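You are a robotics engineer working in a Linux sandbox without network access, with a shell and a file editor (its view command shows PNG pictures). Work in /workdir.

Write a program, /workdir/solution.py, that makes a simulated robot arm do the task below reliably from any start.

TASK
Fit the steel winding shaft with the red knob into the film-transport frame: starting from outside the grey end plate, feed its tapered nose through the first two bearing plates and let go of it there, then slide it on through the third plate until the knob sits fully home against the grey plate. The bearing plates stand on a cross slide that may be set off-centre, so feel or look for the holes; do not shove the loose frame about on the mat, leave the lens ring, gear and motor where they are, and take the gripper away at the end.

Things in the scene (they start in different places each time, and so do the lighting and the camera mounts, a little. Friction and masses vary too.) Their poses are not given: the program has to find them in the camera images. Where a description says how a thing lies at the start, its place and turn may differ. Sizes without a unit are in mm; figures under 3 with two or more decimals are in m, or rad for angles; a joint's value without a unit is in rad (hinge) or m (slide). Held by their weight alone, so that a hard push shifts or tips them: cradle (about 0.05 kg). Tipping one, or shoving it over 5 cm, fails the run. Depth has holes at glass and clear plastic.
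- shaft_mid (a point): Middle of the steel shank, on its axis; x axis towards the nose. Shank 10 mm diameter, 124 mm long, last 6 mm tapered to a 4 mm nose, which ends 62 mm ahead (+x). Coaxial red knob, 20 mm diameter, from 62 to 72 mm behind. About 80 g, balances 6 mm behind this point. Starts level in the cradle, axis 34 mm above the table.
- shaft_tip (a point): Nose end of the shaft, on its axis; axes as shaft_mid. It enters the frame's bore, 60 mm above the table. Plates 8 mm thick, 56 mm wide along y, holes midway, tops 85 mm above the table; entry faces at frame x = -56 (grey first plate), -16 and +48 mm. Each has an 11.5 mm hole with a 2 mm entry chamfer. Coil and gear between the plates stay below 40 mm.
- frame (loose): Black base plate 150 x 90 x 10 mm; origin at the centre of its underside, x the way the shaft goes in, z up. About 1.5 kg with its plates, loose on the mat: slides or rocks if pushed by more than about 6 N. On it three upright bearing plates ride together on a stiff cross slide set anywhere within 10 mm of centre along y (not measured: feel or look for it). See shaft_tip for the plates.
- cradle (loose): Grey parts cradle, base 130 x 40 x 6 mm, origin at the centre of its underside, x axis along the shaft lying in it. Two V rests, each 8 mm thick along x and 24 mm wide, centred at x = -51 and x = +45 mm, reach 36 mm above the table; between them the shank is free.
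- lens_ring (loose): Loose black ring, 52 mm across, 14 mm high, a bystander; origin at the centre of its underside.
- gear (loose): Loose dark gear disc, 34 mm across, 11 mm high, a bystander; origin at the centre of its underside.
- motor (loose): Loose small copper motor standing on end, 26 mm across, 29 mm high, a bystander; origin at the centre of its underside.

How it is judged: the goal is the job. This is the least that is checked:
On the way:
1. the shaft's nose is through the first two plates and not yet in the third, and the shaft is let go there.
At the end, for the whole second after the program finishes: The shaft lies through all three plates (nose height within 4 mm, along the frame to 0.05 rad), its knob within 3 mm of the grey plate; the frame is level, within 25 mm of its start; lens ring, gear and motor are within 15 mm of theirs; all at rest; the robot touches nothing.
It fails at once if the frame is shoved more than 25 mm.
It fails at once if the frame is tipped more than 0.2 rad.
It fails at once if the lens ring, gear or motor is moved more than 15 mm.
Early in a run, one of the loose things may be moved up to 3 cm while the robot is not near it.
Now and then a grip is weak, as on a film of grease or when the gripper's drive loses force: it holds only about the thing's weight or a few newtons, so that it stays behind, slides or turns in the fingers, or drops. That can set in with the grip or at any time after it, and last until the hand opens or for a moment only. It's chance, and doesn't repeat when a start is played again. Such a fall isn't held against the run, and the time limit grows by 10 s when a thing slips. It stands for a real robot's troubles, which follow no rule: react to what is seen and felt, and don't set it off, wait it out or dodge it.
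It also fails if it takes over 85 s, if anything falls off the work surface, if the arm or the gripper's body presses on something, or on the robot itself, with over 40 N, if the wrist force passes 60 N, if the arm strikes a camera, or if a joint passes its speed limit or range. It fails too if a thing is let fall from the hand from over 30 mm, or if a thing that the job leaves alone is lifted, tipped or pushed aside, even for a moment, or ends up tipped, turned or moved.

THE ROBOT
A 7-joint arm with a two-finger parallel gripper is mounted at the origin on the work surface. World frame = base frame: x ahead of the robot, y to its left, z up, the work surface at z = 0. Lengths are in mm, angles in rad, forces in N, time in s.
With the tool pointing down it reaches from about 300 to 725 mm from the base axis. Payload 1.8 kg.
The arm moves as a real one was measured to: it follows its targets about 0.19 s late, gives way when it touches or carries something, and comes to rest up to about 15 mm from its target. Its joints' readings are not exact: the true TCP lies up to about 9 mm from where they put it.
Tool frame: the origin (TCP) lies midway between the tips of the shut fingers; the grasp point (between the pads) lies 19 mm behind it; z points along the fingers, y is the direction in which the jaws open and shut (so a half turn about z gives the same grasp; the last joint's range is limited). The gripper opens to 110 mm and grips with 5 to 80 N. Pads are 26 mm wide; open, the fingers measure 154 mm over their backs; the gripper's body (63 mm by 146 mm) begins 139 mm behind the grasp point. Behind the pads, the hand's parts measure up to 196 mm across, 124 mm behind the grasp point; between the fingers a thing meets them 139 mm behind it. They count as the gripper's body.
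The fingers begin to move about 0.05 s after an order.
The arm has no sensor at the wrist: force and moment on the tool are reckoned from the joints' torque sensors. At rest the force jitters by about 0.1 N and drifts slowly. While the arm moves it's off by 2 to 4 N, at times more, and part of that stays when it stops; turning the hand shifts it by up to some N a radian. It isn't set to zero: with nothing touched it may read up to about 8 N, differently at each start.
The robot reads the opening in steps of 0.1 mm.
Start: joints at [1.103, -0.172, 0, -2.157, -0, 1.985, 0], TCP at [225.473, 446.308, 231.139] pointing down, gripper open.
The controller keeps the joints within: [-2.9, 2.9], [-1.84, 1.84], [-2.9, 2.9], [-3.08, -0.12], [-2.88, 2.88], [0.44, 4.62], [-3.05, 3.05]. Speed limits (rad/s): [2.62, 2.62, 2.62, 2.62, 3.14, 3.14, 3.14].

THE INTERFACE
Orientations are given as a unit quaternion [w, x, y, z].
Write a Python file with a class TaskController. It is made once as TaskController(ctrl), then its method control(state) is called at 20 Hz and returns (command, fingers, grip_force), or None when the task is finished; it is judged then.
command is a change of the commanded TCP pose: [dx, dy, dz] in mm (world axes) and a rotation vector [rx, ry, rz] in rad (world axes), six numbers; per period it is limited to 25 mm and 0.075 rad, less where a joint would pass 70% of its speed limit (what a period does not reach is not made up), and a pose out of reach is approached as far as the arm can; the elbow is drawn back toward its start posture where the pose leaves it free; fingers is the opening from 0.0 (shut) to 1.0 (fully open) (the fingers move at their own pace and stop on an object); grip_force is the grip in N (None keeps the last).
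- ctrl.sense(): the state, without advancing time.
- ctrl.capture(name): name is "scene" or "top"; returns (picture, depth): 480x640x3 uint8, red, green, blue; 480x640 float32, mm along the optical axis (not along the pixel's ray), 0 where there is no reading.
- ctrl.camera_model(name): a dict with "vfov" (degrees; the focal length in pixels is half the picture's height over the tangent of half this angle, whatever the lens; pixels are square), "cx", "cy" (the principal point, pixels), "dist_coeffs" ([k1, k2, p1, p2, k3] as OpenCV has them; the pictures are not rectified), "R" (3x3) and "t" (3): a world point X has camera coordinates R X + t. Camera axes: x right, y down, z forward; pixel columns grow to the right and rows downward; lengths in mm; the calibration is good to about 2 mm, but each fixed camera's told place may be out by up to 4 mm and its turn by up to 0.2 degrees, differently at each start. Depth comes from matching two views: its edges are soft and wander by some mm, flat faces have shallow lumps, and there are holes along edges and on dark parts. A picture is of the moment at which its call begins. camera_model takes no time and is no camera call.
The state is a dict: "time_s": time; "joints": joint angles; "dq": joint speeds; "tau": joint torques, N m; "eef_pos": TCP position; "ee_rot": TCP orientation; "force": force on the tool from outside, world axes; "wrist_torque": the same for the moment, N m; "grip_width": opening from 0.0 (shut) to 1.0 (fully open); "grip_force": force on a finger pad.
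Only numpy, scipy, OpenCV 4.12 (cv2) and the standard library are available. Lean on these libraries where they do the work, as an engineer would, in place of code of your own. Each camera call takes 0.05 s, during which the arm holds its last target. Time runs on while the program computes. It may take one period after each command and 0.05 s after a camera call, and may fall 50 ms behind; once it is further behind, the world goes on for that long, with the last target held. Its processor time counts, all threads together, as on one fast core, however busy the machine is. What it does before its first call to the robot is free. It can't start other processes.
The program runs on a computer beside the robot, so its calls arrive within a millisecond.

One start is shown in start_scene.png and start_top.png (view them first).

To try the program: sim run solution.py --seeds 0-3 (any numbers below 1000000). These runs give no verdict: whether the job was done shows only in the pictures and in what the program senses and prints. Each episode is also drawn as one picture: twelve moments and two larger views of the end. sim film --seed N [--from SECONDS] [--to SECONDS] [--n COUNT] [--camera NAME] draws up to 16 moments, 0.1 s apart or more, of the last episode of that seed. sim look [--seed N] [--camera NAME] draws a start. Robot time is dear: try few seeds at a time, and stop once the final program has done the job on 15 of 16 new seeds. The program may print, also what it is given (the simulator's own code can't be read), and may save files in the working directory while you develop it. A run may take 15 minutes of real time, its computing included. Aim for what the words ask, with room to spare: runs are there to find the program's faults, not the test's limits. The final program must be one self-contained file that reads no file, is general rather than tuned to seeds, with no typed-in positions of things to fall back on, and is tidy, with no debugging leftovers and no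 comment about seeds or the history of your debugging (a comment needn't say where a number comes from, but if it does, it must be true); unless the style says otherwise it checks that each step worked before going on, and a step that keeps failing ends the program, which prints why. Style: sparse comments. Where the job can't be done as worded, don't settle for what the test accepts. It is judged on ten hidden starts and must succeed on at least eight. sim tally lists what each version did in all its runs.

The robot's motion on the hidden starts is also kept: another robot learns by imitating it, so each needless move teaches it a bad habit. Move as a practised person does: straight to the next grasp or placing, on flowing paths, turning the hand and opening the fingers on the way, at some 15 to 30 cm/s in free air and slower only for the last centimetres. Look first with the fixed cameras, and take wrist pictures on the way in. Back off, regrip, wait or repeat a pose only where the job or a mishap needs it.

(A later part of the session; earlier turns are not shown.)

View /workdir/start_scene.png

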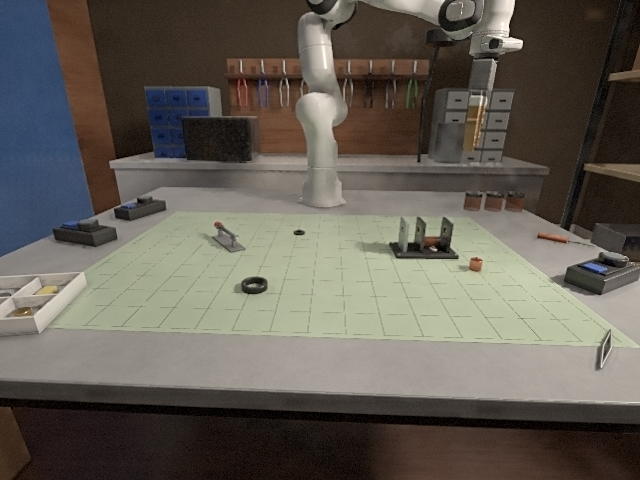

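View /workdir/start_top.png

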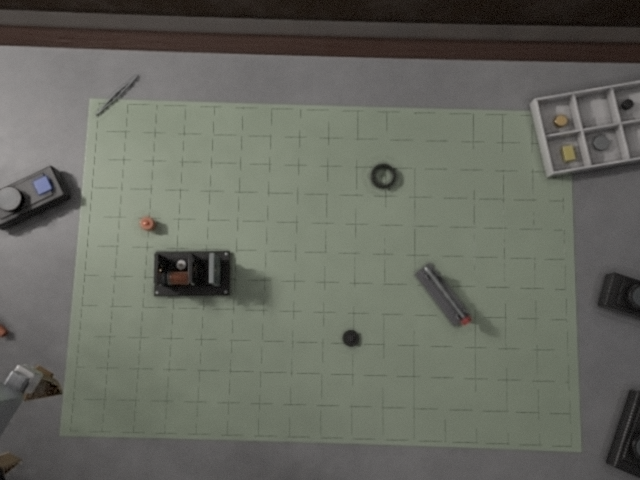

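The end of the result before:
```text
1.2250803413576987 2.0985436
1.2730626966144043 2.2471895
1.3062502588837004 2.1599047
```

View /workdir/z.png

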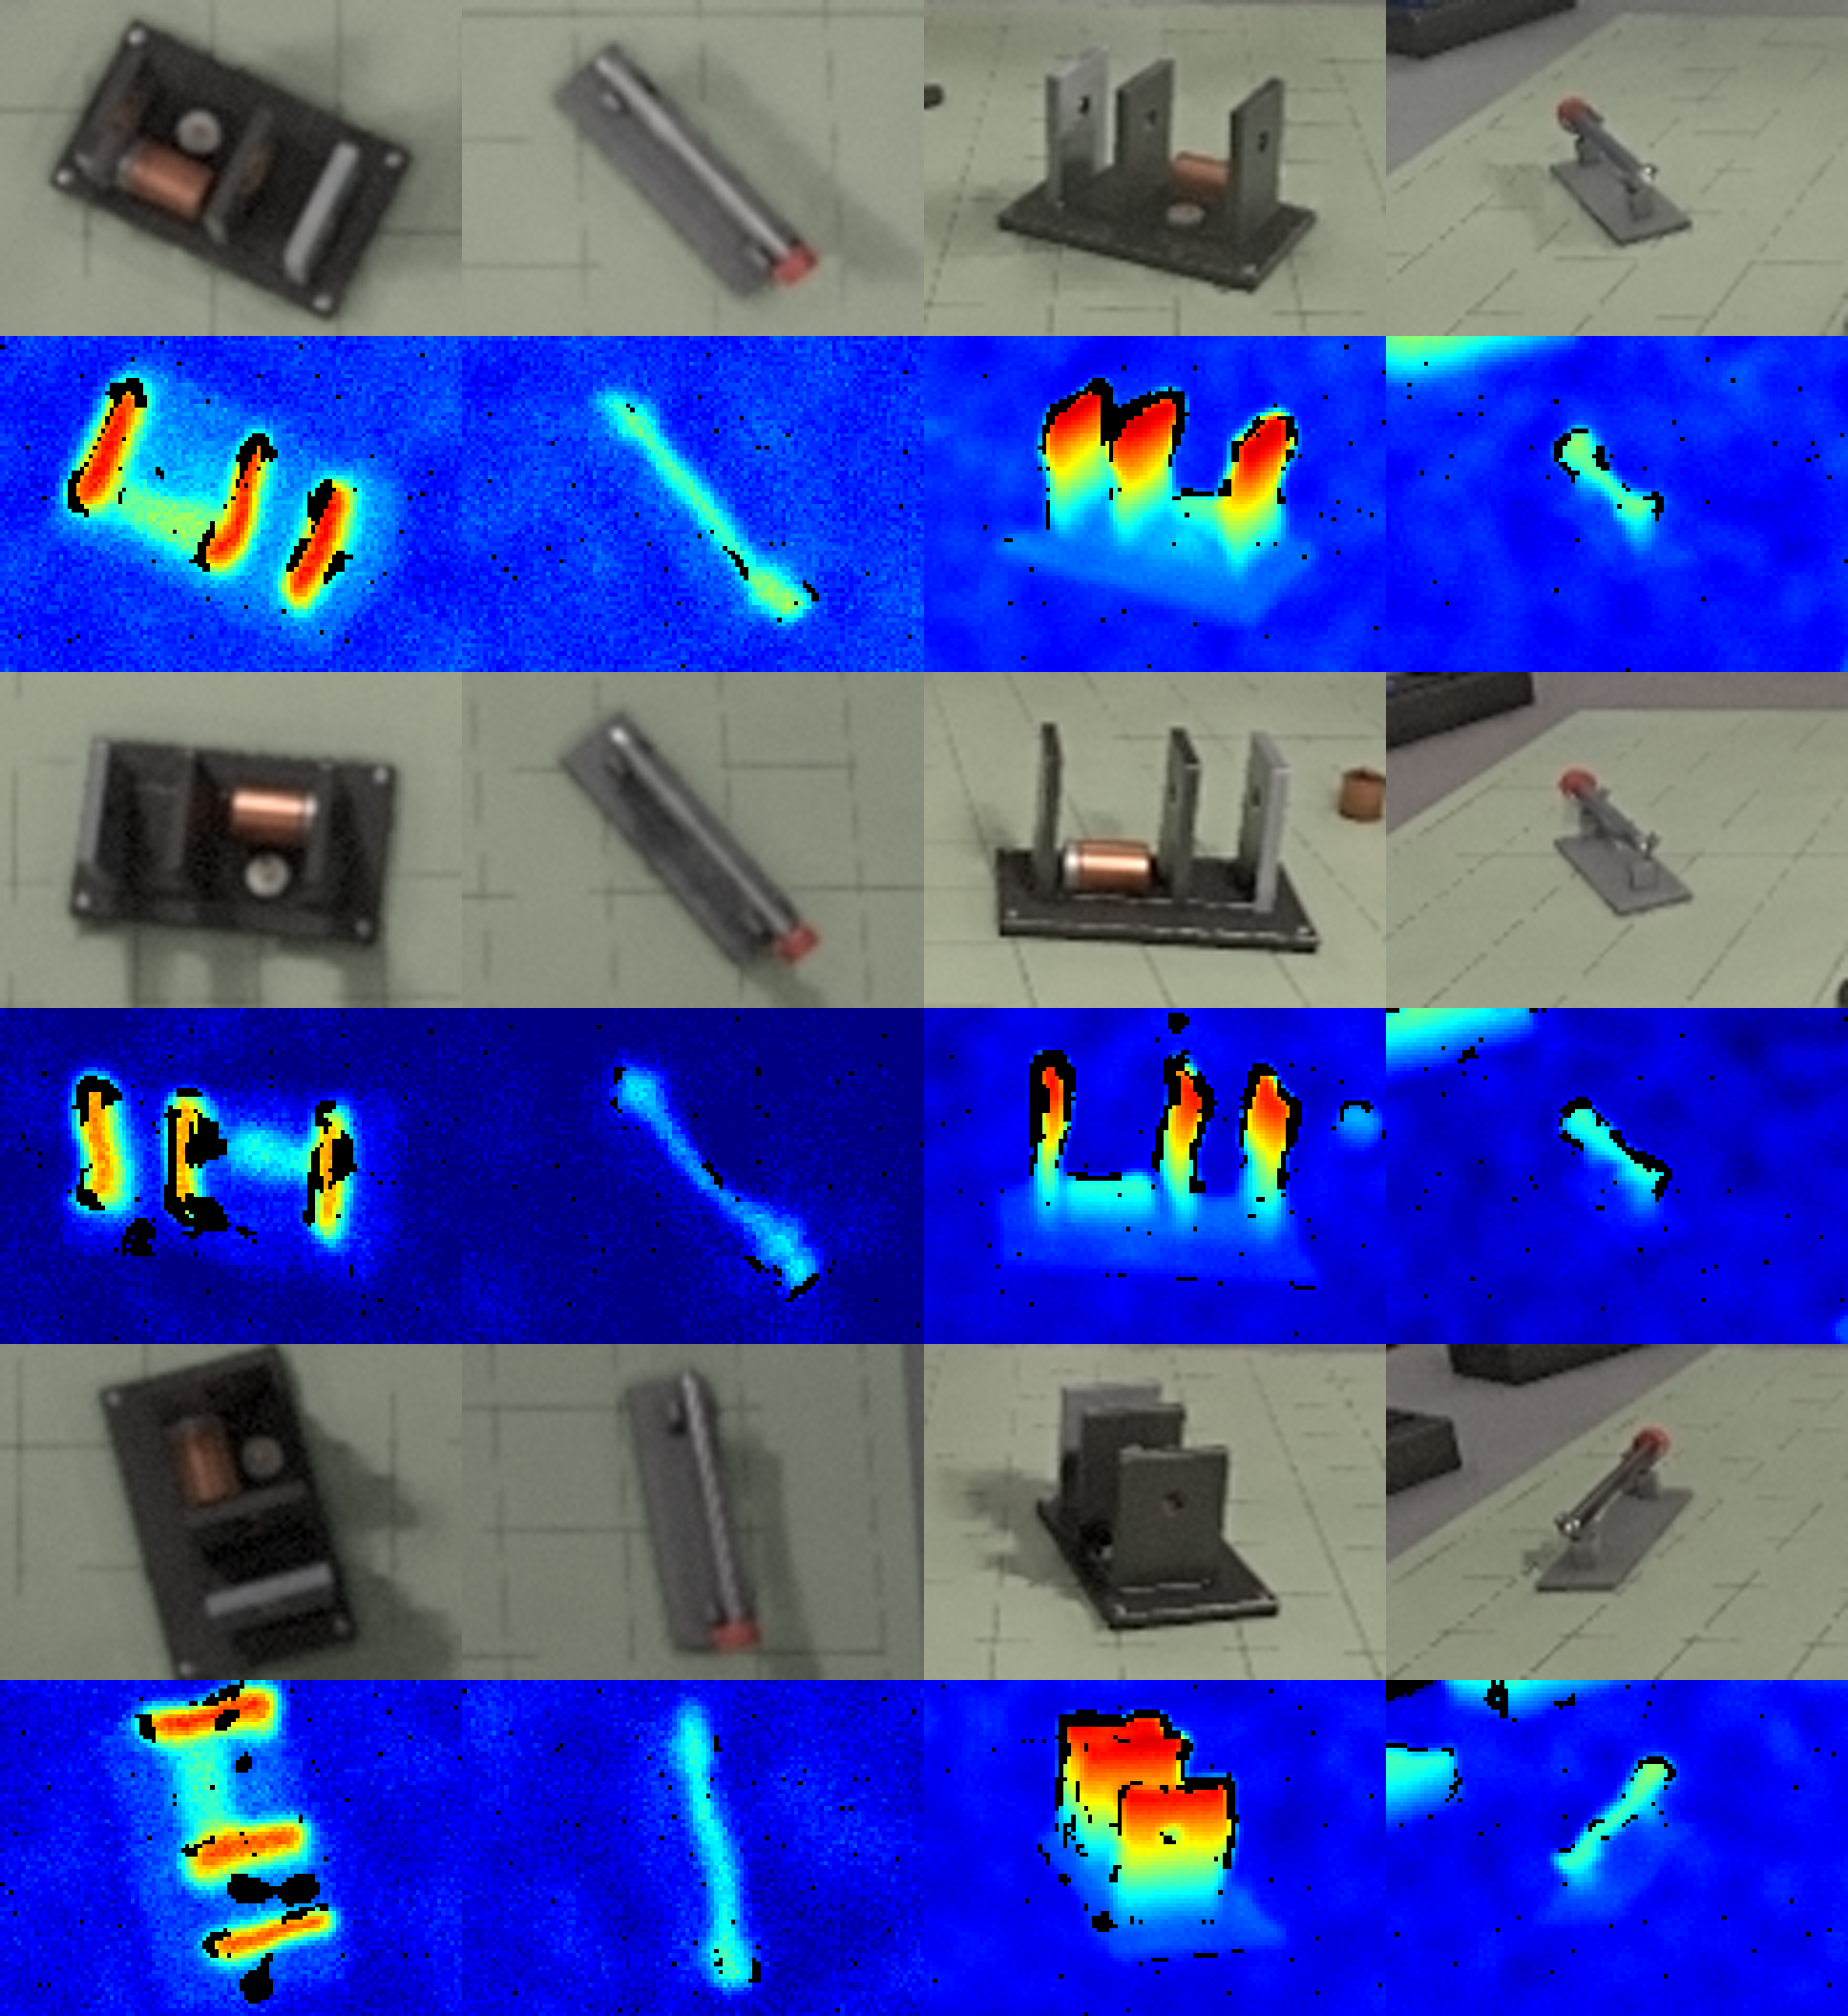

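```bash
cd /workdir; cat > v3.py <<'E'
import pickle,cv2,numpy as np
C={0:((288,238),(492,260),(333,248),(170,243)),2:((222,220),(487,270),(400,258),(168,245)),5:((258,254),(456,288),(355,247),(200,240))}
rows=[]
for k,c in C.items():
    d=pickle.load(open(f'data/g{k}.pkl','rb'))
    r1=[];r2=[]
    for (u,v),n in zip(c,('top','top','scene','scene')):
        im=d[n][0][0].astype(np.float32)
        g=(im[...,1]-(im[...,0]+im[...,2])/2)/(im.mean(2)+15)
        print(k,n,im[v+35,u].round(),g[v+30:v+40,u-5:u+5].mean(),g[v+30:v+40,u-5:u+5].std())
        s=np.s_[v-40:v+40,u-55:u+55]
        r1.append(cv2.resize(np.clip(im[s][...,::-1]*1.4,0,255).astype(np.uint8),None,fx=4,fy=4,interpolation=cv2.INTER_NEAREST));r2.append(cv2.resize(cv2.cvtColor(np.clip(g[s]*1000+80,0,255).astype(np.uint8),cv2.COLOR_GRAY2BGR),None,fx=4,fy=4,interpolation=cv2.INTER_NEAREST))
    rows+=[np.hstack(r1),np.hstack(r2)]
cv2.imwrite('z.png',np.vstack(rows))
E
python3 v3.py
```

View /workdir/z.png

```text
0 top [142. 148. 130.] 0.076190665 0.0030675556
0 top [152. 158. 139.] 0.074400365 0.0025275869
0 scene [152. 160. 138.] 0.09151036 0.0031921198
0 scene [154. 162. 139.] 0.09197362 0.00265947
2 top [104. 109.  95.] 0.082657434 0.0034004308
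2 top [134. 140. 122.] 0.083716914 0.0032193153
2 scene [167. 172. 146.] 0.08980374 0.0041688
2 scene [156. 161. 137.] 0.089336306 0.0026020643
5 top [117. 122. 107.] 0.07947227 0.0035773555
5 top [134. 139. 122.] 0.076953925 0.0030214381
5 scene [146. 148. 125.] 0.08605062 0.0033169542
5 scene [134. 137. 114.] 0.090652965 0.0043875645
```

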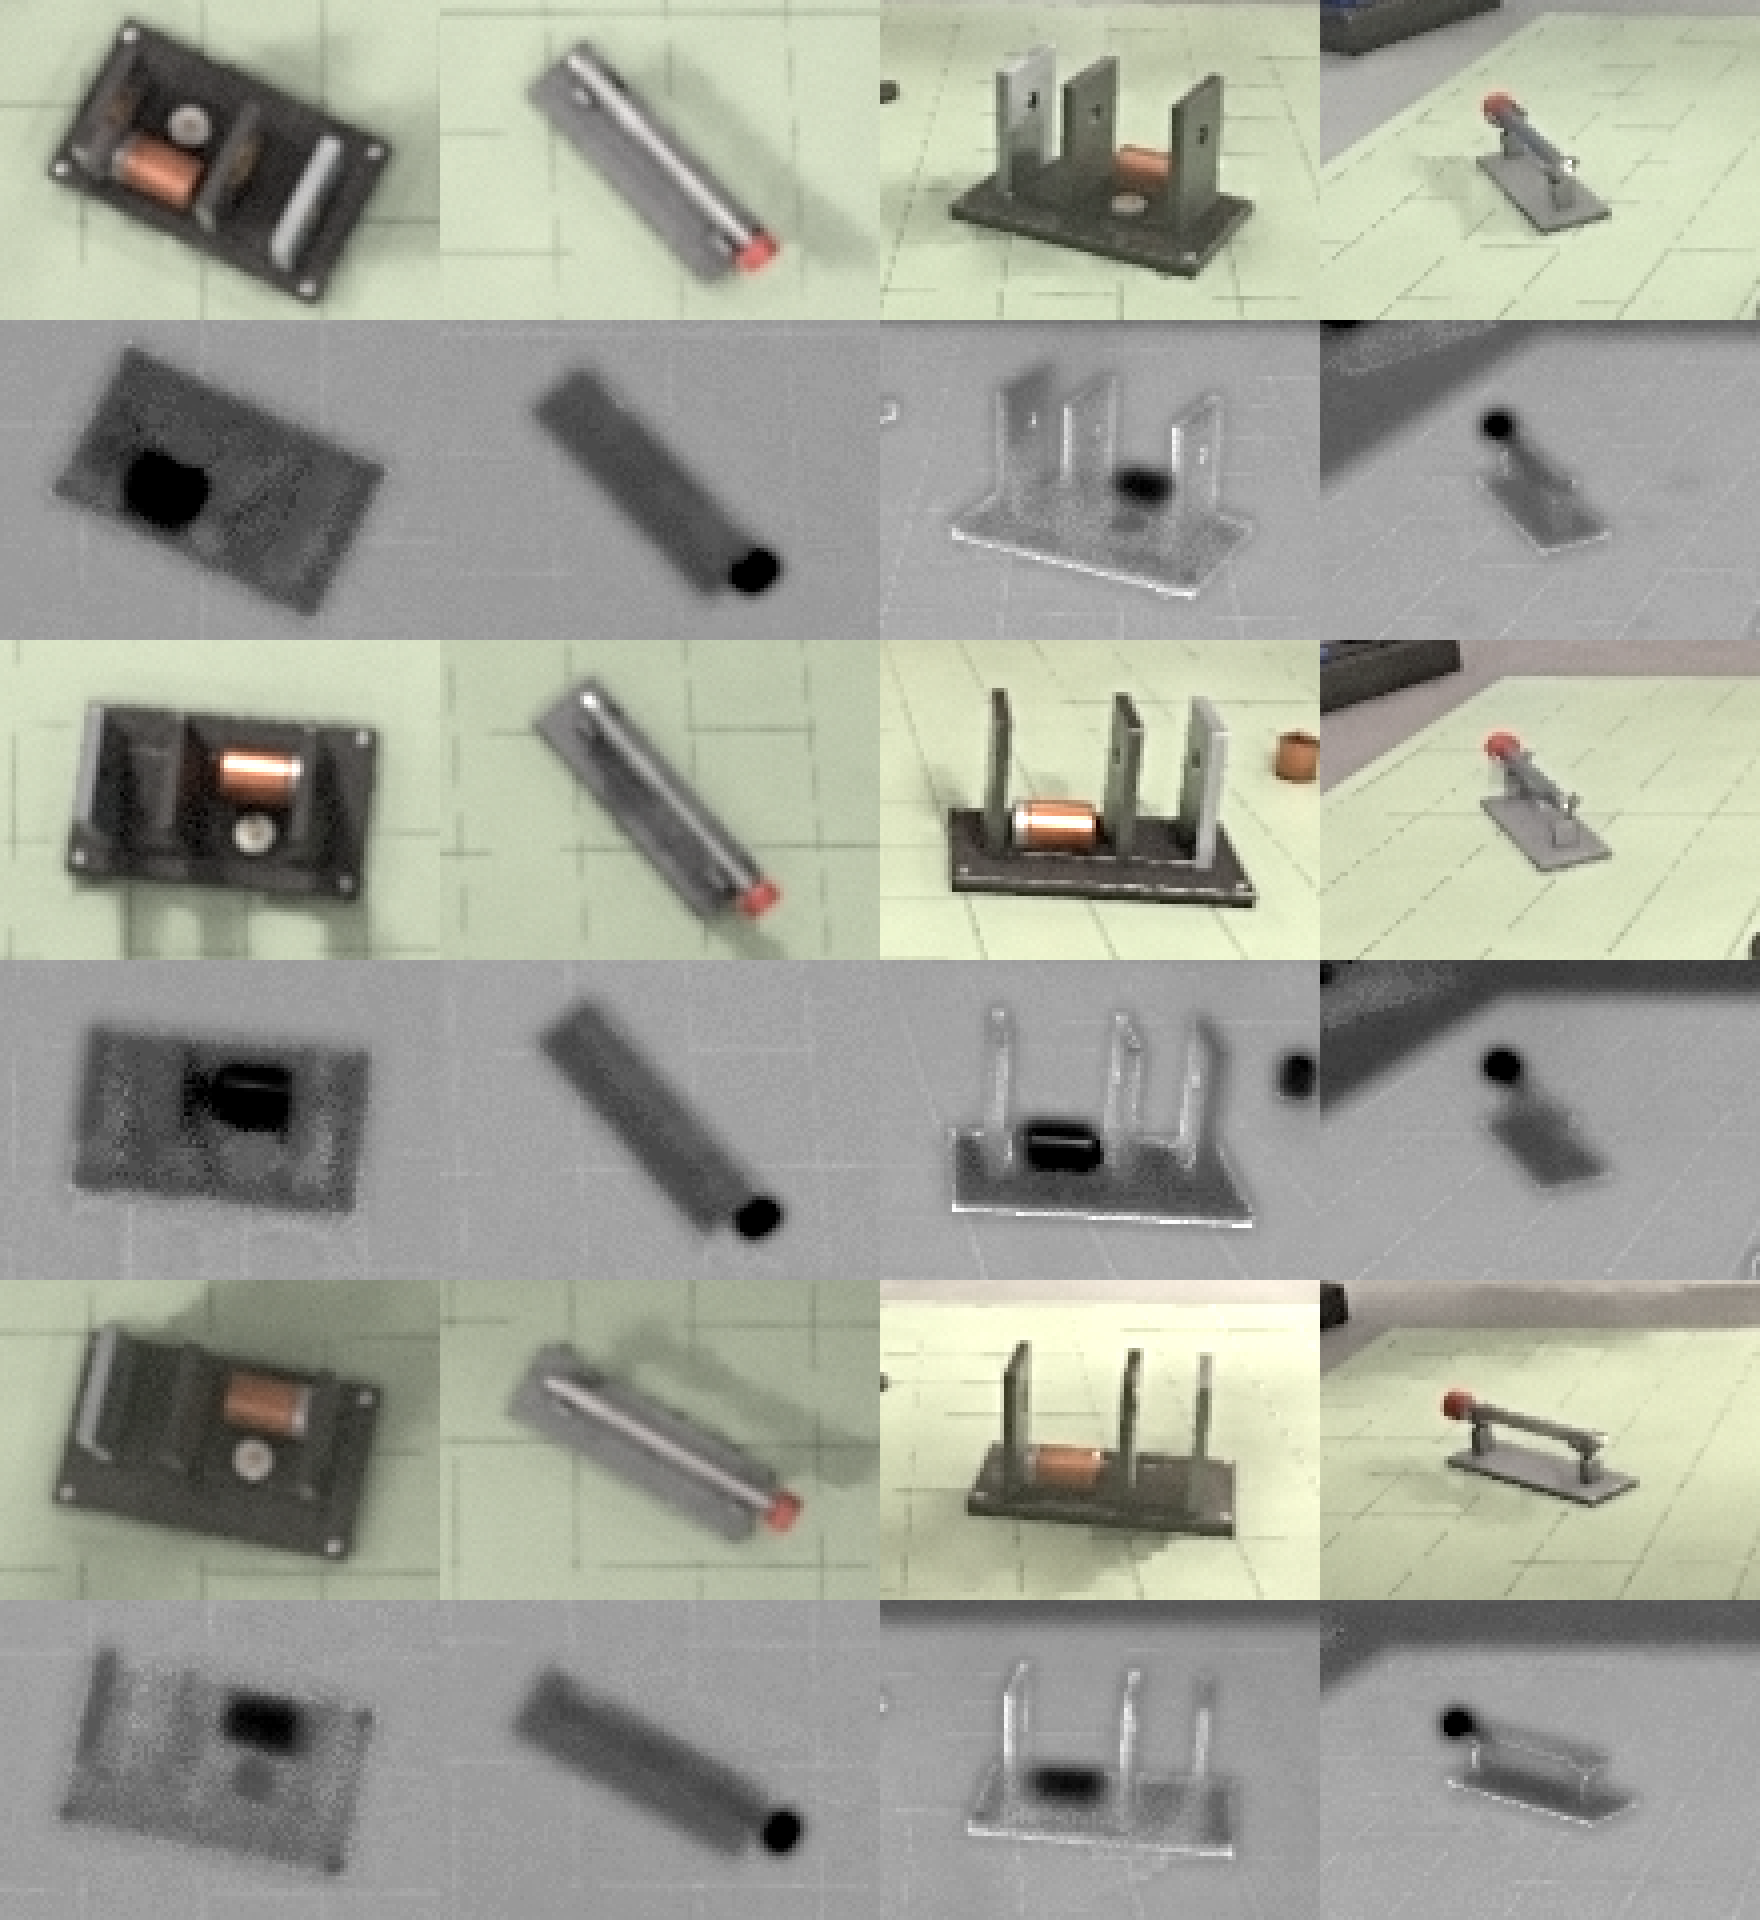

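```bash
cd /workdir; cat > vis.py <<'E'
import itertools

import cv2
import numpy as np
from scipy import ndimage
from scipy.spatial.transform import Rotation

UP = np.array([0.0, 0.0, 1.0])
PLATE_X = (-56.0, -16.0, 48.0)
BORE_Z = 60.0
REST_Z = 34.0


def heading(yaw, pitch=0.0):
    return np.array([np.cos(yaw) * np.cos(pitch), np.sin(yaw) * np.cos(pitch), np.sin(pitch)])


def turn(yaw):
    c, s = np.cos(yaw), np.sin(yaw)
    return np.array([[c, -s, 0.0], [s, c, 0.0], [0.0, 0.0, 1.0]])


def wrap(angle):
    return (angle + np.pi) % (2 * np.pi) - np.pi


def unit(v):
    return v / np.linalg.norm(v, axis=-1, keepdims=True)


class Camera:
    def __init__(self, model):
        self.f = 240 / np.tan(np.radians(model["vfov"]) / 2)
        self.K = np.array([[self.f, 0, model["cx"]], [0, self.f, model["cy"]], [0, 0, 1]])
        self.dist = np.asarray(model["dist_coeffs"], float)
        self.R = np.asarray(model["R"], float)
        self.eye = -self.R.T @ np.asarray(model["t"], float)

    def project(self, points):
        local = (np.reshape(points, (-1, 3)) - self.eye) @ self.R.T
        return cv2.projectPoints(local, np.zeros(3), np.zeros(3), self.K, self.dist)[0][:, 0]

    def rays(self, pixels):
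        """World directions, scaled to unit depth."""
        flat = cv2.undistortPoints(np.reshape(pixels, (-1, 1, 2)).astype(float), self.K, self.dist)[:, 0]
        return np.c_[flat, np.ones(len(flat))] @ self.R

    def at_height(self, pixels, z):
        rays = self.rays(pixels)
        return self.eye + rays * ((z - self.eye[2]) / rays[:, 2:])


class View:
    def __init__(self, camera, picture, depth):
        self.cam = camera
        self.rgb = picture.astype(np.float32)
        self.depth = depth
        self.grey = cv2.cvtColor(self.rgb, cv2.COLOR_RGB2GRAY)

    def sample(self, image, pixels):
        pixels = pixels.astype(np.float32)
        return cv2.remap(image, pixels[..., 0], pixels[..., 1], cv2.INTER_CUBIC, borderMode=cv2.BORDER_REPLICATE)

    def greenness(self):
        r, g, b = cv2.split(cv2.GaussianBlur(self.rgb, (0, 0), 0.8))
        return (g - (r + b) / 2) / (self.grey + 15)

    def redness(self):
        r, g, b = cv2.split(self.rgb)
        return (r - g - 2 * np.abs(g - b)) / (r + 25)


def pixels_of(mask):
    return np.argwhere(mask)[:, ::-1].astype(float)


def things_on_mat(view):
    """Masks of the patches that interrupt the green mat in the top view."""
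    green = view.greenness()
    level = np.median(green[120:400, 120:520])
    mat = cv2.morphologyEx((green > 0.6 * level).astype(np.uint8), cv2.MORPH_OPEN, np.ones((3, 3), np.uint8))
    contours = cv2.findContours(mat, cv2.RETR_EXTERNAL, cv2.CHAIN_APPROX_SIMPLE)[0]
    area = np.zeros_like(mat)
    cv2.fillConvexPoly(area, cv2.convexHull(max(contours, key=cv2.contourArea)), 1)
    area = cv2.erode(area, np.ones((7, 7), np.uint8)) > 0
    dark = view.grey < 0.42 * np.median(view.grey[mat > 0])
    return area & ((mat == 0) | dark), area


def box_edges(boxes, eye, step=5.0):
    """Points and tangents on the edges of axis-aligned boxes that an eye can see, and each point's box."""
    points, tangents, owner = [], [], []
    for index, (lo, hi) in enumerate(boxes):
        for axis in range(3):
            a, b = (axis + 1) % 3, (axis + 2) % 3
            along = np.arange(lo[axis] + 3, hi[axis] - 2.9, step)
            for ca, cb in itertools.product((lo, hi), repeat=2):
                p = np.empty((len(along), 3))
                p[:, axis], p[:, a], p[:, b] = along, ca[a], cb[b]
                points.append(p)
                tangents.append(np.tile(np.eye(3)[axis], (len(p), 1)))
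                owner.append(np.full(len(p), index))
    points, tangents, owner = map(np.concatenate, (points, tangents, owner))
    seen = ~hidden(points, boxes, eye)
    return points[seen], tangents[seen], owner[seen]


def hidden(points, boxes, eye, margin=-0.05):
    ray = eye - points + 1e-9
    result = np.zeros(len(points), bool)
    for lo, hi in boxes:
        t0, t1 = (np.array(lo) - margin - points) / ray, (np.array(hi) + margin - points) / ray
        result |= np.maximum(np.minimum(t0, t1).max(1), 0) < np.maximum(t0, t1).min(1)
    return result


def frame_boxes(slide):
    plates = [((x, slide - 28, 10), (x + 8, slide + 28, 85)) for x in PLATE_X]
    return [((-75, -45, 0), (75, 45, 10))] + plates


def find_edges(view, points, tangents, reach):
    """The nearest strong edge across each model point: its pixel, the normal and a weight."""
    pixels = view.cam.project(points)
    along = unit(view.cam.project(points + tangents) - pixels + 1e-9)
    normal = along[:, ::-1] * (1, -1)
    offsets = np.arange(-reach - 1, reach + 1.01, 0.25)
    grid = pixels[:, None] + offsets[None, :, None] * normal[:, None]
    profile = sum(view.sample(view.grey, grid + k * along[:, None]) for k in (-0.8, 0, 0.8)) / 3
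    slope = np.abs(ndimage.gaussian_filter1d(profile, 2.0, axis=1, order=1, mode="nearest")) * 4
    left, mid, right = slope[:, :-2], slope[:, 1:-1], slope[:, 2:]
    score = mid * (mid >= left) * (mid > right) * np.exp(-0.5 * (offsets[1:-1] / (0.6 * reach)) ** 2)
    best = np.arange(len(points)), score.argmax(1)
    bend = np.minimum(left[best] - 2 * mid[best] + right[best], -1e-6)
    shift = offsets[1:-1][best[1]] + 0.25 * np.clip(0.5 * (left[best] - right[best]) / bend, -1, 1)
    weight = np.clip((mid[best] - 2) / 12, 0, 1) * (score[best] > 0)
    return pixels + shift[:, None] * normal, normal, weight


def fit_edges(model, start, prior, sigma, reaches):
    """Fit parameters so that model edges meet picture edges; yields between rounds.

    model(x) lists (view, place), where place(x) gives edge points and tangents in the world.
    Returns the parameters, their covariance and the share of the points that found an edge.
    """
    from scipy.optimize import least_squares
    x = np.array(start, float)
    for reach in reaches:
        parts = [(view, place, *find_edges(view, *place(x), reach)) for view, place in model(x)]

        def misses(p):
            return np.concatenate([((view.cam.project(place(p)[0]) - found) * normal).sum(1)
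                                   for view, place, found, normal, _ in parts])

        strength = np.concatenate([part[4] for part in parts])
        miss = misses(x)
        jacobian = np.stack([misses(x + 0.01 * d) - miss for d in np.diag(sigma)], 1) * 100
        step = np.zeros(len(x))
        for _ in range(5):
            weight = strength / (1 + ((miss + jacobian @ step) / (0.25 * reach)) ** 2) ** 2
            information = (jacobian.T * weight) @ jacobian + np.eye(len(x))
            step = -np.linalg.solve(information, (jacobian.T * weight) @ miss + (x - prior) / sigma)
        x = x + step * sigma
        yield
    quality = np.mean(strength * (np.abs(miss + jacobian @ step) < 0.7))
    return x, np.linalg.inv(information) * np.outer(sigma, sigma), quality


def rough_frame(top):
    """x, y, yaw and slide of the frame from its patch on the mat and the heights of its plates."""
    patches, area = things_on_mat(top)
    patches = cv2.morphologyEx(patches.astype(np.uint8), cv2.MORPH_CLOSE, np.ones((5, 5), np.uint8))
    labels, count = ndimage.label(ndimage.binary_fill_holes(patches))
    best = None
    for index in np.flatnonzero(np.bincount(labels.ravel())[1:] > 1500) + 1:
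        mask = labels == index
        centre, size, angle = cv2.minAreaRect(top.cam.at_height(pixels_of(mask), 8)[:, :2].astype(np.float32))
        misfit = abs(max(size) - 150) + abs(min(size) - 90)
        if misfit < 50 and (best is None or misfit < best[0]):
            best = misfit, mask, np.array(centre), np.radians(angle + 90 * (size[1] > size[0]))
    if best is None:
        return None
    _, mask, centre, yaw = best
    mask = ndimage.binary_dilation(mask, iterations=8) & (top.depth > 0)
    pixels = pixels_of(mask)
    height = top.cam.eye[2] + top.cam.rays(pixels)[:, 2] * top.depth[mask]
    tall = pixels[height > np.percentile(height, 10) + 58]
    if len(tall) < 30:
        return None
    local = (top.cam.at_height(tall, 83) - (*centre, 0)) @ turn(yaw)
    middle = local[np.abs(local[:, 0]) < 30, 0]
    if len(middle) < 5:
        return None
    if np.median(middle) > np.mean(np.percentile(local[:, 0], (5, 95))):
        yaw, local = yaw + np.pi, -local
    return np.array([*centre, wrap(yaw), np.clip(np.mean(np.percentile(local[:, 1], (3, 97))), -10, 10)])


def fit_frame(views, start, reaches):
    """Frame x, y, yaw and slide, then the shift of the scene camera's world from the top camera's."""
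    def model(x):
        for view, shifted in views:
            eye = (view.cam.eye - shifted * x[4:7] - (x[0], x[1], 0)) @ turn(x[2])
            points, tangents, owner = box_edges(frame_boxes(x[3]), eye)
            keep = (owner == 0) | (points[:, 2] > 40)

            def place(p, points=points[keep], tangents=tangents[keep], rides=owner[keep] > 0, shifted=shifted):
                local = points + np.outer(rides, (0, p[3] - x[3], 0))
                return local @ turn(p[2]).T + (p[0], p[1], 0) + shifted * p[4:7], tangents @ turn(p[2]).T
            yield view, place
    prior = np.r_[start[:4], 0, 0, 0]
    return (yield from fit_edges(model, start, prior, np.array([10, 10, 0.1, 6, 3, 3, 3]), reaches))
E
cat > t1.py <<'E'
import pickle,time
from vis import *
def run(g):
    try:
        while True: next(g)
    except StopIteration as e: return e.value
def crop(view,pts,c,S=5,h=45):
    u,v=np.round(c).astype(int)
    im=cv2.warpAffine(np.clip(view.rgb[...,::-1]*1.3,0,255).astype(np.uint8),np.array([[S,0,(h-u)*S],[0,S,(h-v)*S]],float),(2*h*S,2*h*S),flags=cv2.INTER_CUBIC)
    for p in view.cam.project(pts) if len(pts) else []: cv2.circle(im,tuple(np.round((p-(u-h,v-h))*S).astype(int)),1,(0,0,255),-1)
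    return im
if __name__=='__main__':
  ims=[]
  np.set_printoptions(precision=3,suppress=True,linewidth=200)
  for k in range(10):
    d=pickle.load(open(f'data/g{k}.pkl','rb'))
    t=time.time()
    top=View(Camera(d['top_m']),*d['top'][0]);sc=View(Camera(d['scene_m']),*d['scene'][0])
    r=rough_frame(top);t1=time.time()
    a,_,qa=run(fit_frame([(top,0)],np.r_[r,0,0,0],(5,3,2,1.5)))
    b,C,q=run(fit_frame([(top,0),(sc,1)],a,(5,4,3,2,1.5,1.5)))
    print(k,r,a[:4],b,round(qa,2),round(q,2),np.sqrt(np.diag(C))[:4],round(t1-t,3),round(time.time()-t1,3))
    for v,s in((top,0),(sc,1)):
        o=np.r_[b[:2],0]+s*b[4:]
        p=box_edges(frame_boxes(b[3]),(v.cam.eye-o)@turn(b[2]))[0]@turn(b[2]).T+o
        ims.append(crop(v,p,v.cam.project(o+(0,0,35))[0],4,50))
  cv2.imwrite('z.png',np.vstack([np.hstack(ims[i*4:i*4+4]) for i in range(5)]))
E
OMP_NUM_THREADS=1 python3 t1.py
```

View /workdir/z.png

```text
0 [564.335  51.749   1.1    10.   ] [563.791  52.637   1.11    7.277] [563.803  52.573   1.11    7.337  -0.482  -2.923  -0.909] 0.79 0.66 [0.289 0.262 0.004 0.592] 0.09 0.493
1 [428.21  123.441   0.531  -8.662] [429.146 122.86    0.527  -9.342] [429.257 122.908   0.528 -10.116  -0.39    2.526   0.613] 0.69 0.61 [0.279 0.269 0.005 0.705] 0.084 0.122
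2 [602.647 199.998  -1.683  -5.619] [603.448 198.805  -1.682  -2.26 ] [603.631 198.85   -1.678  -2.087   2.026   0.42   -2.701] 0.67 0.57 [0.376 0.259 0.006 0.709] 0.054 0.124
3 [555.732  77.423   1.39    5.813] [555.797  78.605   1.387   2.112] [555.734  78.639   1.386   1.966  -2.668  -0.666   0.839] 0.71 0.65 [0.296 0.291 0.005 0.811] 0.055 0.089
4 [526.174 224.296   1.477   3.949] [526.025 223.279   1.473   1.772] [526.    223.378   1.473   1.684  -1.094   1.099  -0.163] 0.77 0.74 [0.299 0.31  0.005 0.561] 0.033 0.08
5 [532.632 110.93   -1.763   6.302] [531.222 112.417  -1.759   9.435] [531.122 112.494  -1.759   9.673  -1.077   2.163  -0.619] 0.72 0.77 [0.302 0.27  0.005 0.6  ] 0.034 0.084
6 [551.895  76.747   0.25   -6.73 ] [554.539  79.547   0.262  -8.741] [554.492  79.702   0.26   -9.207  -1.505  -0.361   0.678] 0.72 0.65 [0.284 0.325 0.005 0.472] 0.036 0.078
7 [477.611 203.4    -0.311  -4.184] [476.418 203.451  -0.317  -2.972] [476.386 203.49   -0.318  -2.66    0.083   2.818   0.222] 0.67 0.68 [0.271 0.291 0.004 0.546] 0.057 0.1
8 [490.888 157.789  -3.072   8.132] [491.52  158.092  -3.065   7.067] [491.651 157.85   -3.067   6.452   0.51    0.495  -2.823] 0.73 0.69 [0.252 0.307 0.005 0.491] 0.034 0.081
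9 [654.365  26.076  -1.043  -1.397] [651.784  25.921  -1.043   4.756] [651.798  25.955  -1.045   4.682  -0.524   0.785   1.249] 0.7 0.64 [0.324 0.272 0.005 0.703] 0.035 0.108
```

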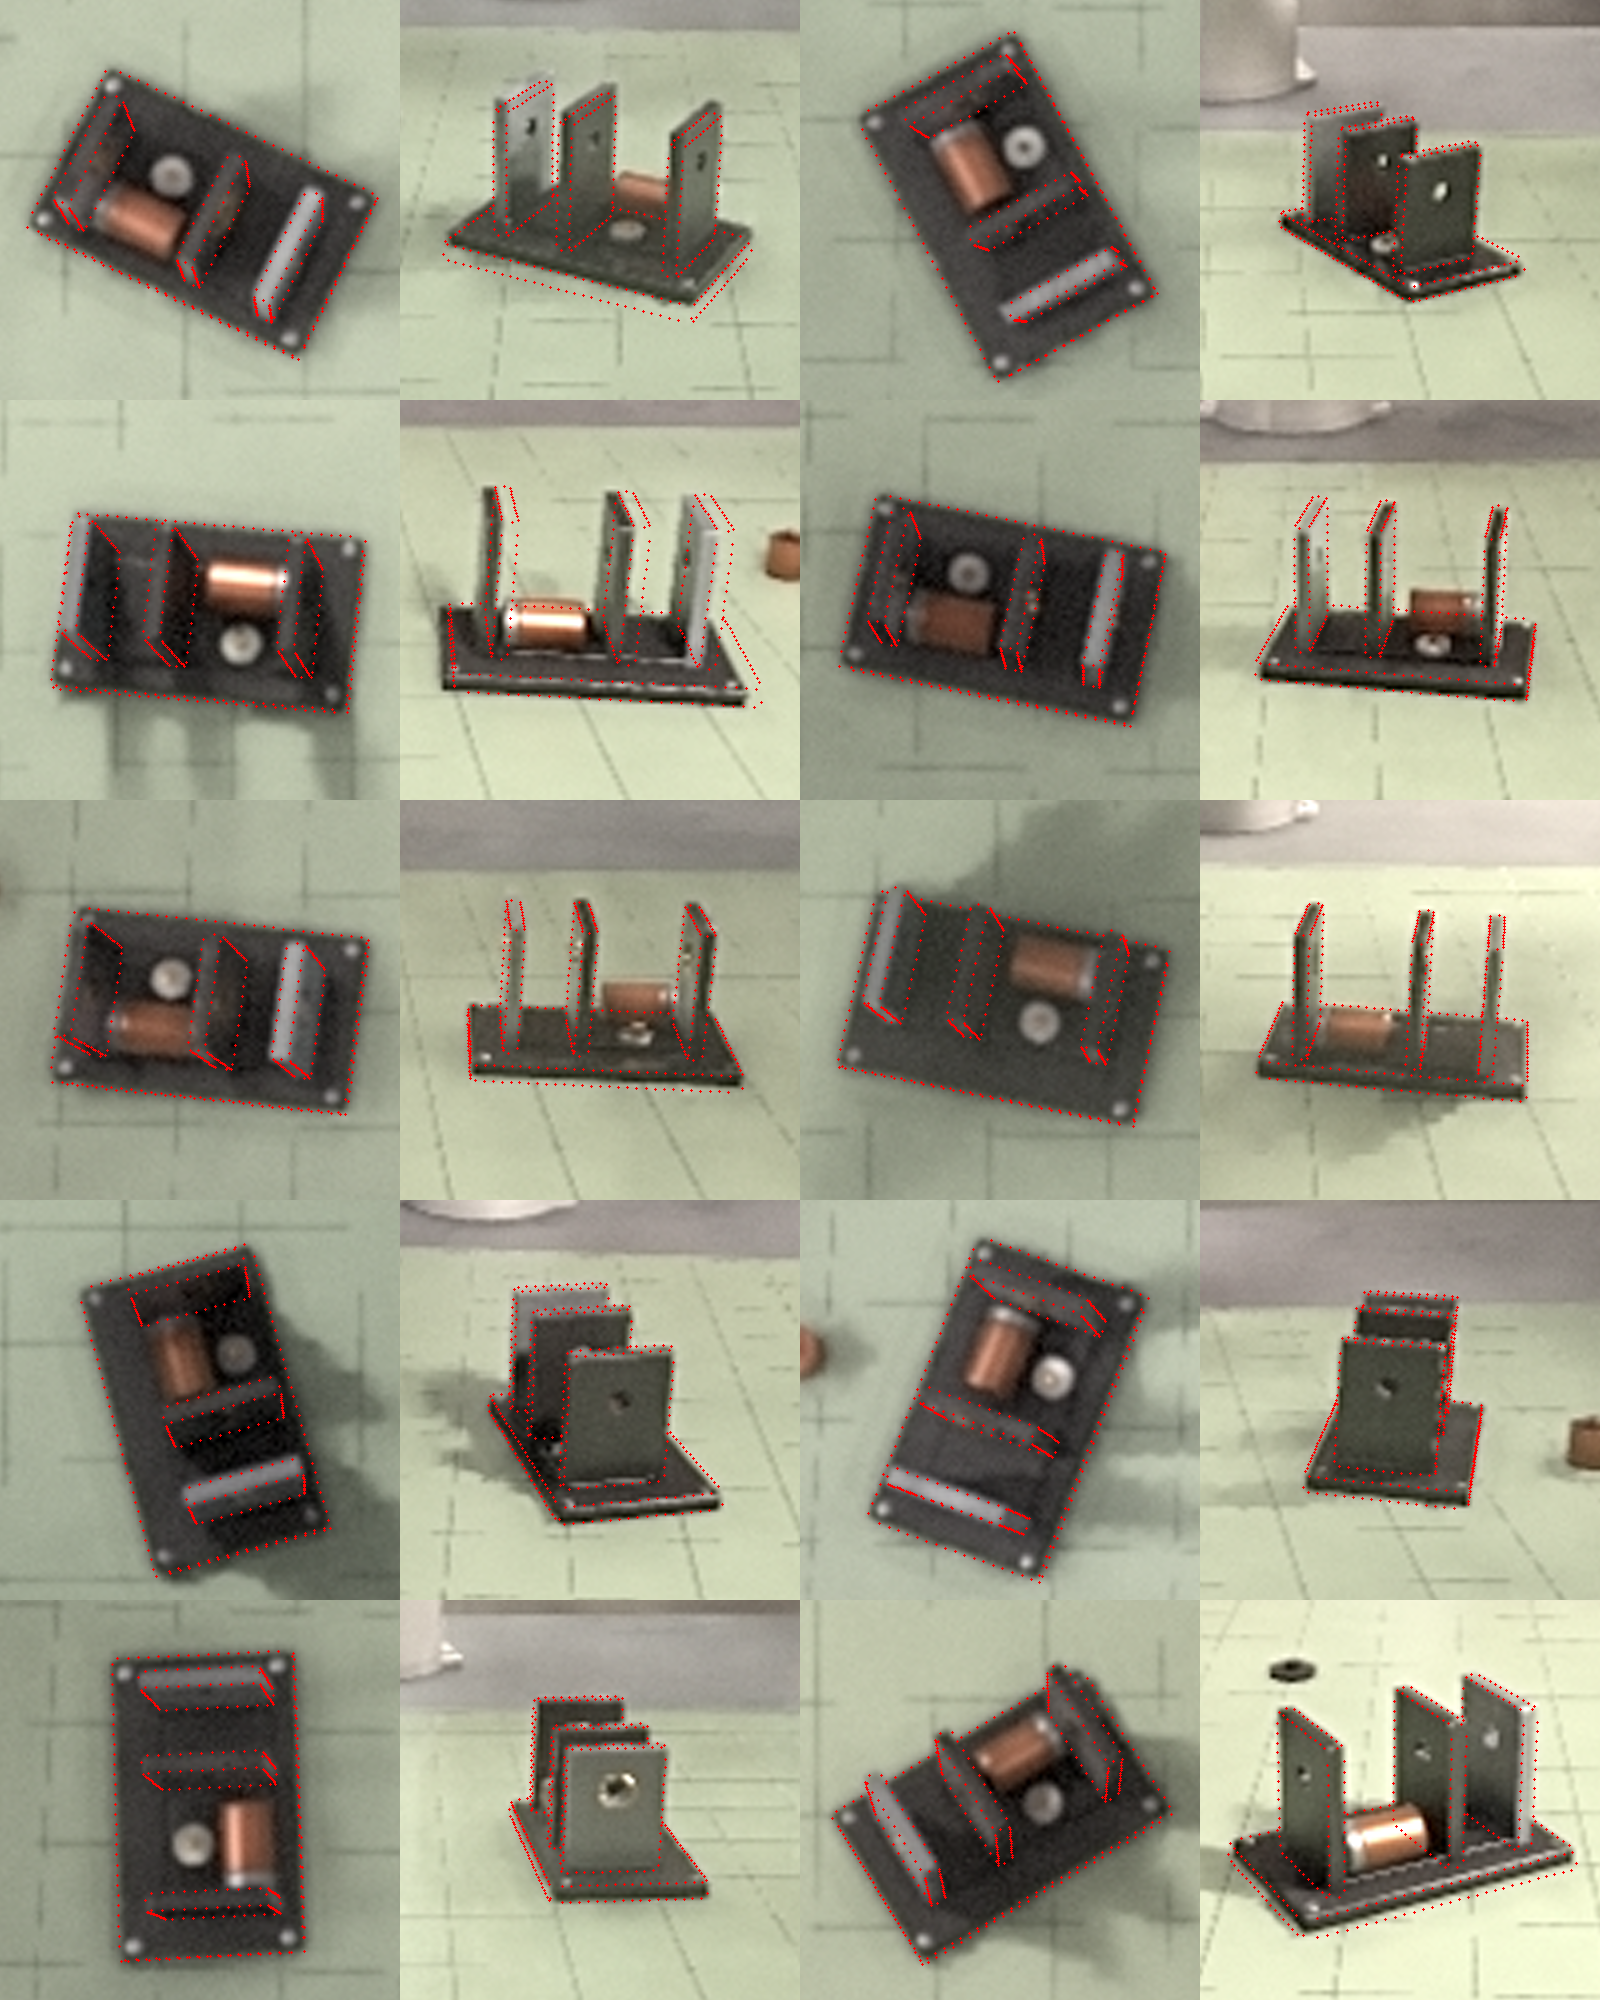

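```bash
cd /workdir; cat >> vis.py <<'E'


def rough_shaft(top):
    patches, area = things_on_mat(top)
    red = (top.redness() > 0.2) & area
    labels, count = ndimage.label(red)
    if not count:
        return None
    blob = labels == np.bincount(labels.ravel())[1:].argmax() + 1
    knob = top.cam.at_height(pixels_of(blob).mean(0), REST_Z)[0]
    labels, _ = ndimage.label(patches)
    patch = labels == np.bincount(labels[blob]).argmax()
    centre, size, angle = cv2.minAreaRect(top.cam.at_height(pixels_of(patch), 6)[:, :2].astype(np.float32))
    yaw = np.radians(angle + 90 * (size[1] > size[0]))
    if (np.array(centre) - knob[:2]) @ heading(yaw)[:2] < 0:
        yaw += np.pi
    return knob, wrap(yaw), size
E
cat > t2.py <<'E'
from t1 import *
for k in range(10):
    d=pickle.load(open(f'data/g{k}.pkl','rb'))
    top=View(Camera(d['top_m']),*d['top'][0])
    print(rough_shaft(top), np.sort(np.bincount(ndimage.label(top.redness()>.2)[0].ravel()))[::-1][1:5])
E
python3 t2.py
cat > ex1_body.py <<'E'

import pickle,glob
def run(g):
    try:
        while True: next(g)
    except StopIteration as e: return e.value
def down(yaw): return Rotation.from_matrix(turn(yaw)@np.diag([1.,-1,-1]))
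class TaskController:
    def __init__(s,c):
        s.c=c;s.g=None;s.log=[];s.pics=[];s.open=1.0;s.cams={n:Camera(c.camera_model(n)) for n in('top','scene')}
    def snap(s,tag):
        o={}
        for n in('top','scene'):
            st=s.c.sense();p=s.c.capture(n);s.pics.append((tag,n,st,p));o[n]=View(s.cams[n],*p)
        return o
    def control(s,st):
        s.st=st
        if s.g is None:
            s.p=st['eef_pos'].copy();s.R=Rotation.from_quat(st['ee_rot'],scalar_first=True);s.g=s.main()
        try: p,R=next(s.g)
        except StopIteration:
            k=len(glob.glob('/workdir/data/e*.pkl'))
            pickle.dump(dict(log=s.log,pics=s.pics,m={n:s.c.camera_model(n) for n in s.cams}),open('/workdir/data/e%d.pkl'%k,'wb'));return None
        cmd=np.r_[p-s.p,(R*s.R.inv()).as_rotvec()];s.p,s.R=p,R
        s.log.append((st,p.copy(),R.as_quat(),s.open))
        return cmd,s.open,30
    def go(s,p,yaw,T,hold=0):
        p0,y0=s.p.copy(),s.yaw;n=int(T*20)
        for i in range(1,n+1):
            u=i/n;u=u**3*(10-15*u+6*u*u)
            yield p0+(p-p0)*u,down(y0+(yaw-y0)*u)
        s.yaw=yaw
        for i in range(int(hold*20)): yield s.p,s.R
    def fix(s,p,n=25):
        for i in range(n): yield s.p+0.12*(p-s.st['eef_pos']),s.R
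    def main(s):
        v=s.snap('start');knob,ys,_=rough_shaft(v['top']);f=run(fit_frame([(v['top'],0)],np.r_[rough_frame(v['top']),0,0,0],(5,3,2,1.5)))[0]
        m=s.R.as_matrix();s.yaw=np.arctan2(m[1,0],m[0,0]);print(s.yaw,knob,ys,f)
        g=knob+47*heading(ys);g[2]=22
        d=wrap(f[2]-ys)
        yg=min((ys-np.pi,ys,ys+np.pi),key=lambda y:max(abs(y-np.arctan2(g[1],g[0])),abs(y+d-np.arctan2(f[1],f[0]))))
        yield from s.go(np.array([450,0,200.]),(yg+s.yaw)/2,2,1);s.snap('mid')
        yield from s.go(g+(0,0,70),yg,2,1);s.snap('hover')
        s.open=.5
        yield from s.fix(g+(0,0,70));s.snap('hover2')
        yield from s.go(s.p-(0,0,70),yg,1,.3);yield from s.fix(g);s.snap('down')
        s.open=0
        yield from s.go(s.p,yg,1);s.snap('shut')
        yield from s.go(s.p+(0,0,100),yg,1,.5);s.snap('lift')
        h=np.r_[f[:2],48]+turn(f[2])@(-56-82-25,f[3],0)
        yield from s.go(h+(0,0,90),yg+d,3,.5);s.snap('over')
        yield from s.go(s.p-(0,0,90),yg+d,1,.5);yield from s.fix(h);s.snap('pre')
        for a in (turn(f[2])@(0,1,0),UP,-heading(f[2])):
            for sg in(1,-1):
                yield from s.go(s.p+a*sg*8,yg+d,1.5,.5)
        s.snap('end')
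E
cat vis.py ex1_body.py > ex1.py; sim run ex1.py --seeds 0-1; ls pics
```

```text
(array([ 469.60941413, -385.05288546,   34.        ]), np.float64(0.7586299989117622), (144.60922241210938, 43.936317443847656)) [45]
(array([ 369.18390746, -294.20840679,   34.        ]), np.float64(1.1828684313471038), (155.45042419433594, 42.350257873535156)) [36]
(array([ 438.91861594, -368.58577162,   34.        ]), np.float64(0.6982134598431973), (149.310791015625, 41.549903869628906)) [32  3  2  2]
(array([ 577.7053429 , -291.58715824,   34.        ]), np.float64(0.8908802483791431), (145.12176513671875, 45.247703552246094)) [28]
(array([ 497.63497904, -200.95919317,   34.        ]), np.float64(1.2482339892483907), (147.10275268554688, 41.65711975097656)) [34]
(array([ 434.51403931, -334.09476197,   34.        ]), np.float64(1.0636984307317014), (152.27005004882812, 41.02899932861328)) [14  1  1  1]
(array([ 474.79701257, -395.88669772,   34.        ]), np.float64(0.15883900011938), (140.6920928955078, 45.40290069580078)) [51]
(array([ 476.62244244, -389.9463174 ,   34.        ]), np.float64(0.500447450189049), (143.09503173828125, 45.441673278808594)) [42]
(array([ 336.81759862, -300.45909429,   34.        ]), np.float64(-0.16461624540635889), (43.6121940612793, 141.64035034179688)) [34  1  1  1]
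(array([ 451.21159767, -226.90460224,   34.        ]), np.float64(0.2243711886811215), (141.24603271484375, 42.28712844848633)) [24  1]
seed 0: ran (32.85 s)
  peaks (forces smoothed over 0.04 s; joint_speed as a share of its limit): {'wrist_N': 2.28, 'joint_speed': 0.26}
  printed:
    1.10248158215392 [ 469.60941413 -385.05288546   34.        ] 0.7586299989117622 [563.79061921  52.63665521   1.10970215   7.27709147   0.
       0.           0.        ]
seed 1: ran (32.92 s, 0.07 s of it while the program computed)
  peaks (forces smoothed over 0.04 s; joint_speed as a share of its limit): {'wrist_N': 2.03, 'joint_speed': 0.66}
  printed:
    1.1025000414497959 [ 438.91861594 -368.58577162   34.        ] 0.6982134598431973 [603.44845272 198.80531955  -1.68203614  -2.26032775   0.
       0.           0.        ]
seed 0 drawn, picture: /workdir/pics/film_12_0.png
seed 1 drawn, picture: /workdir/pics/film_12_1.png
2 run
film_12_0.png
film_12_1.png
```

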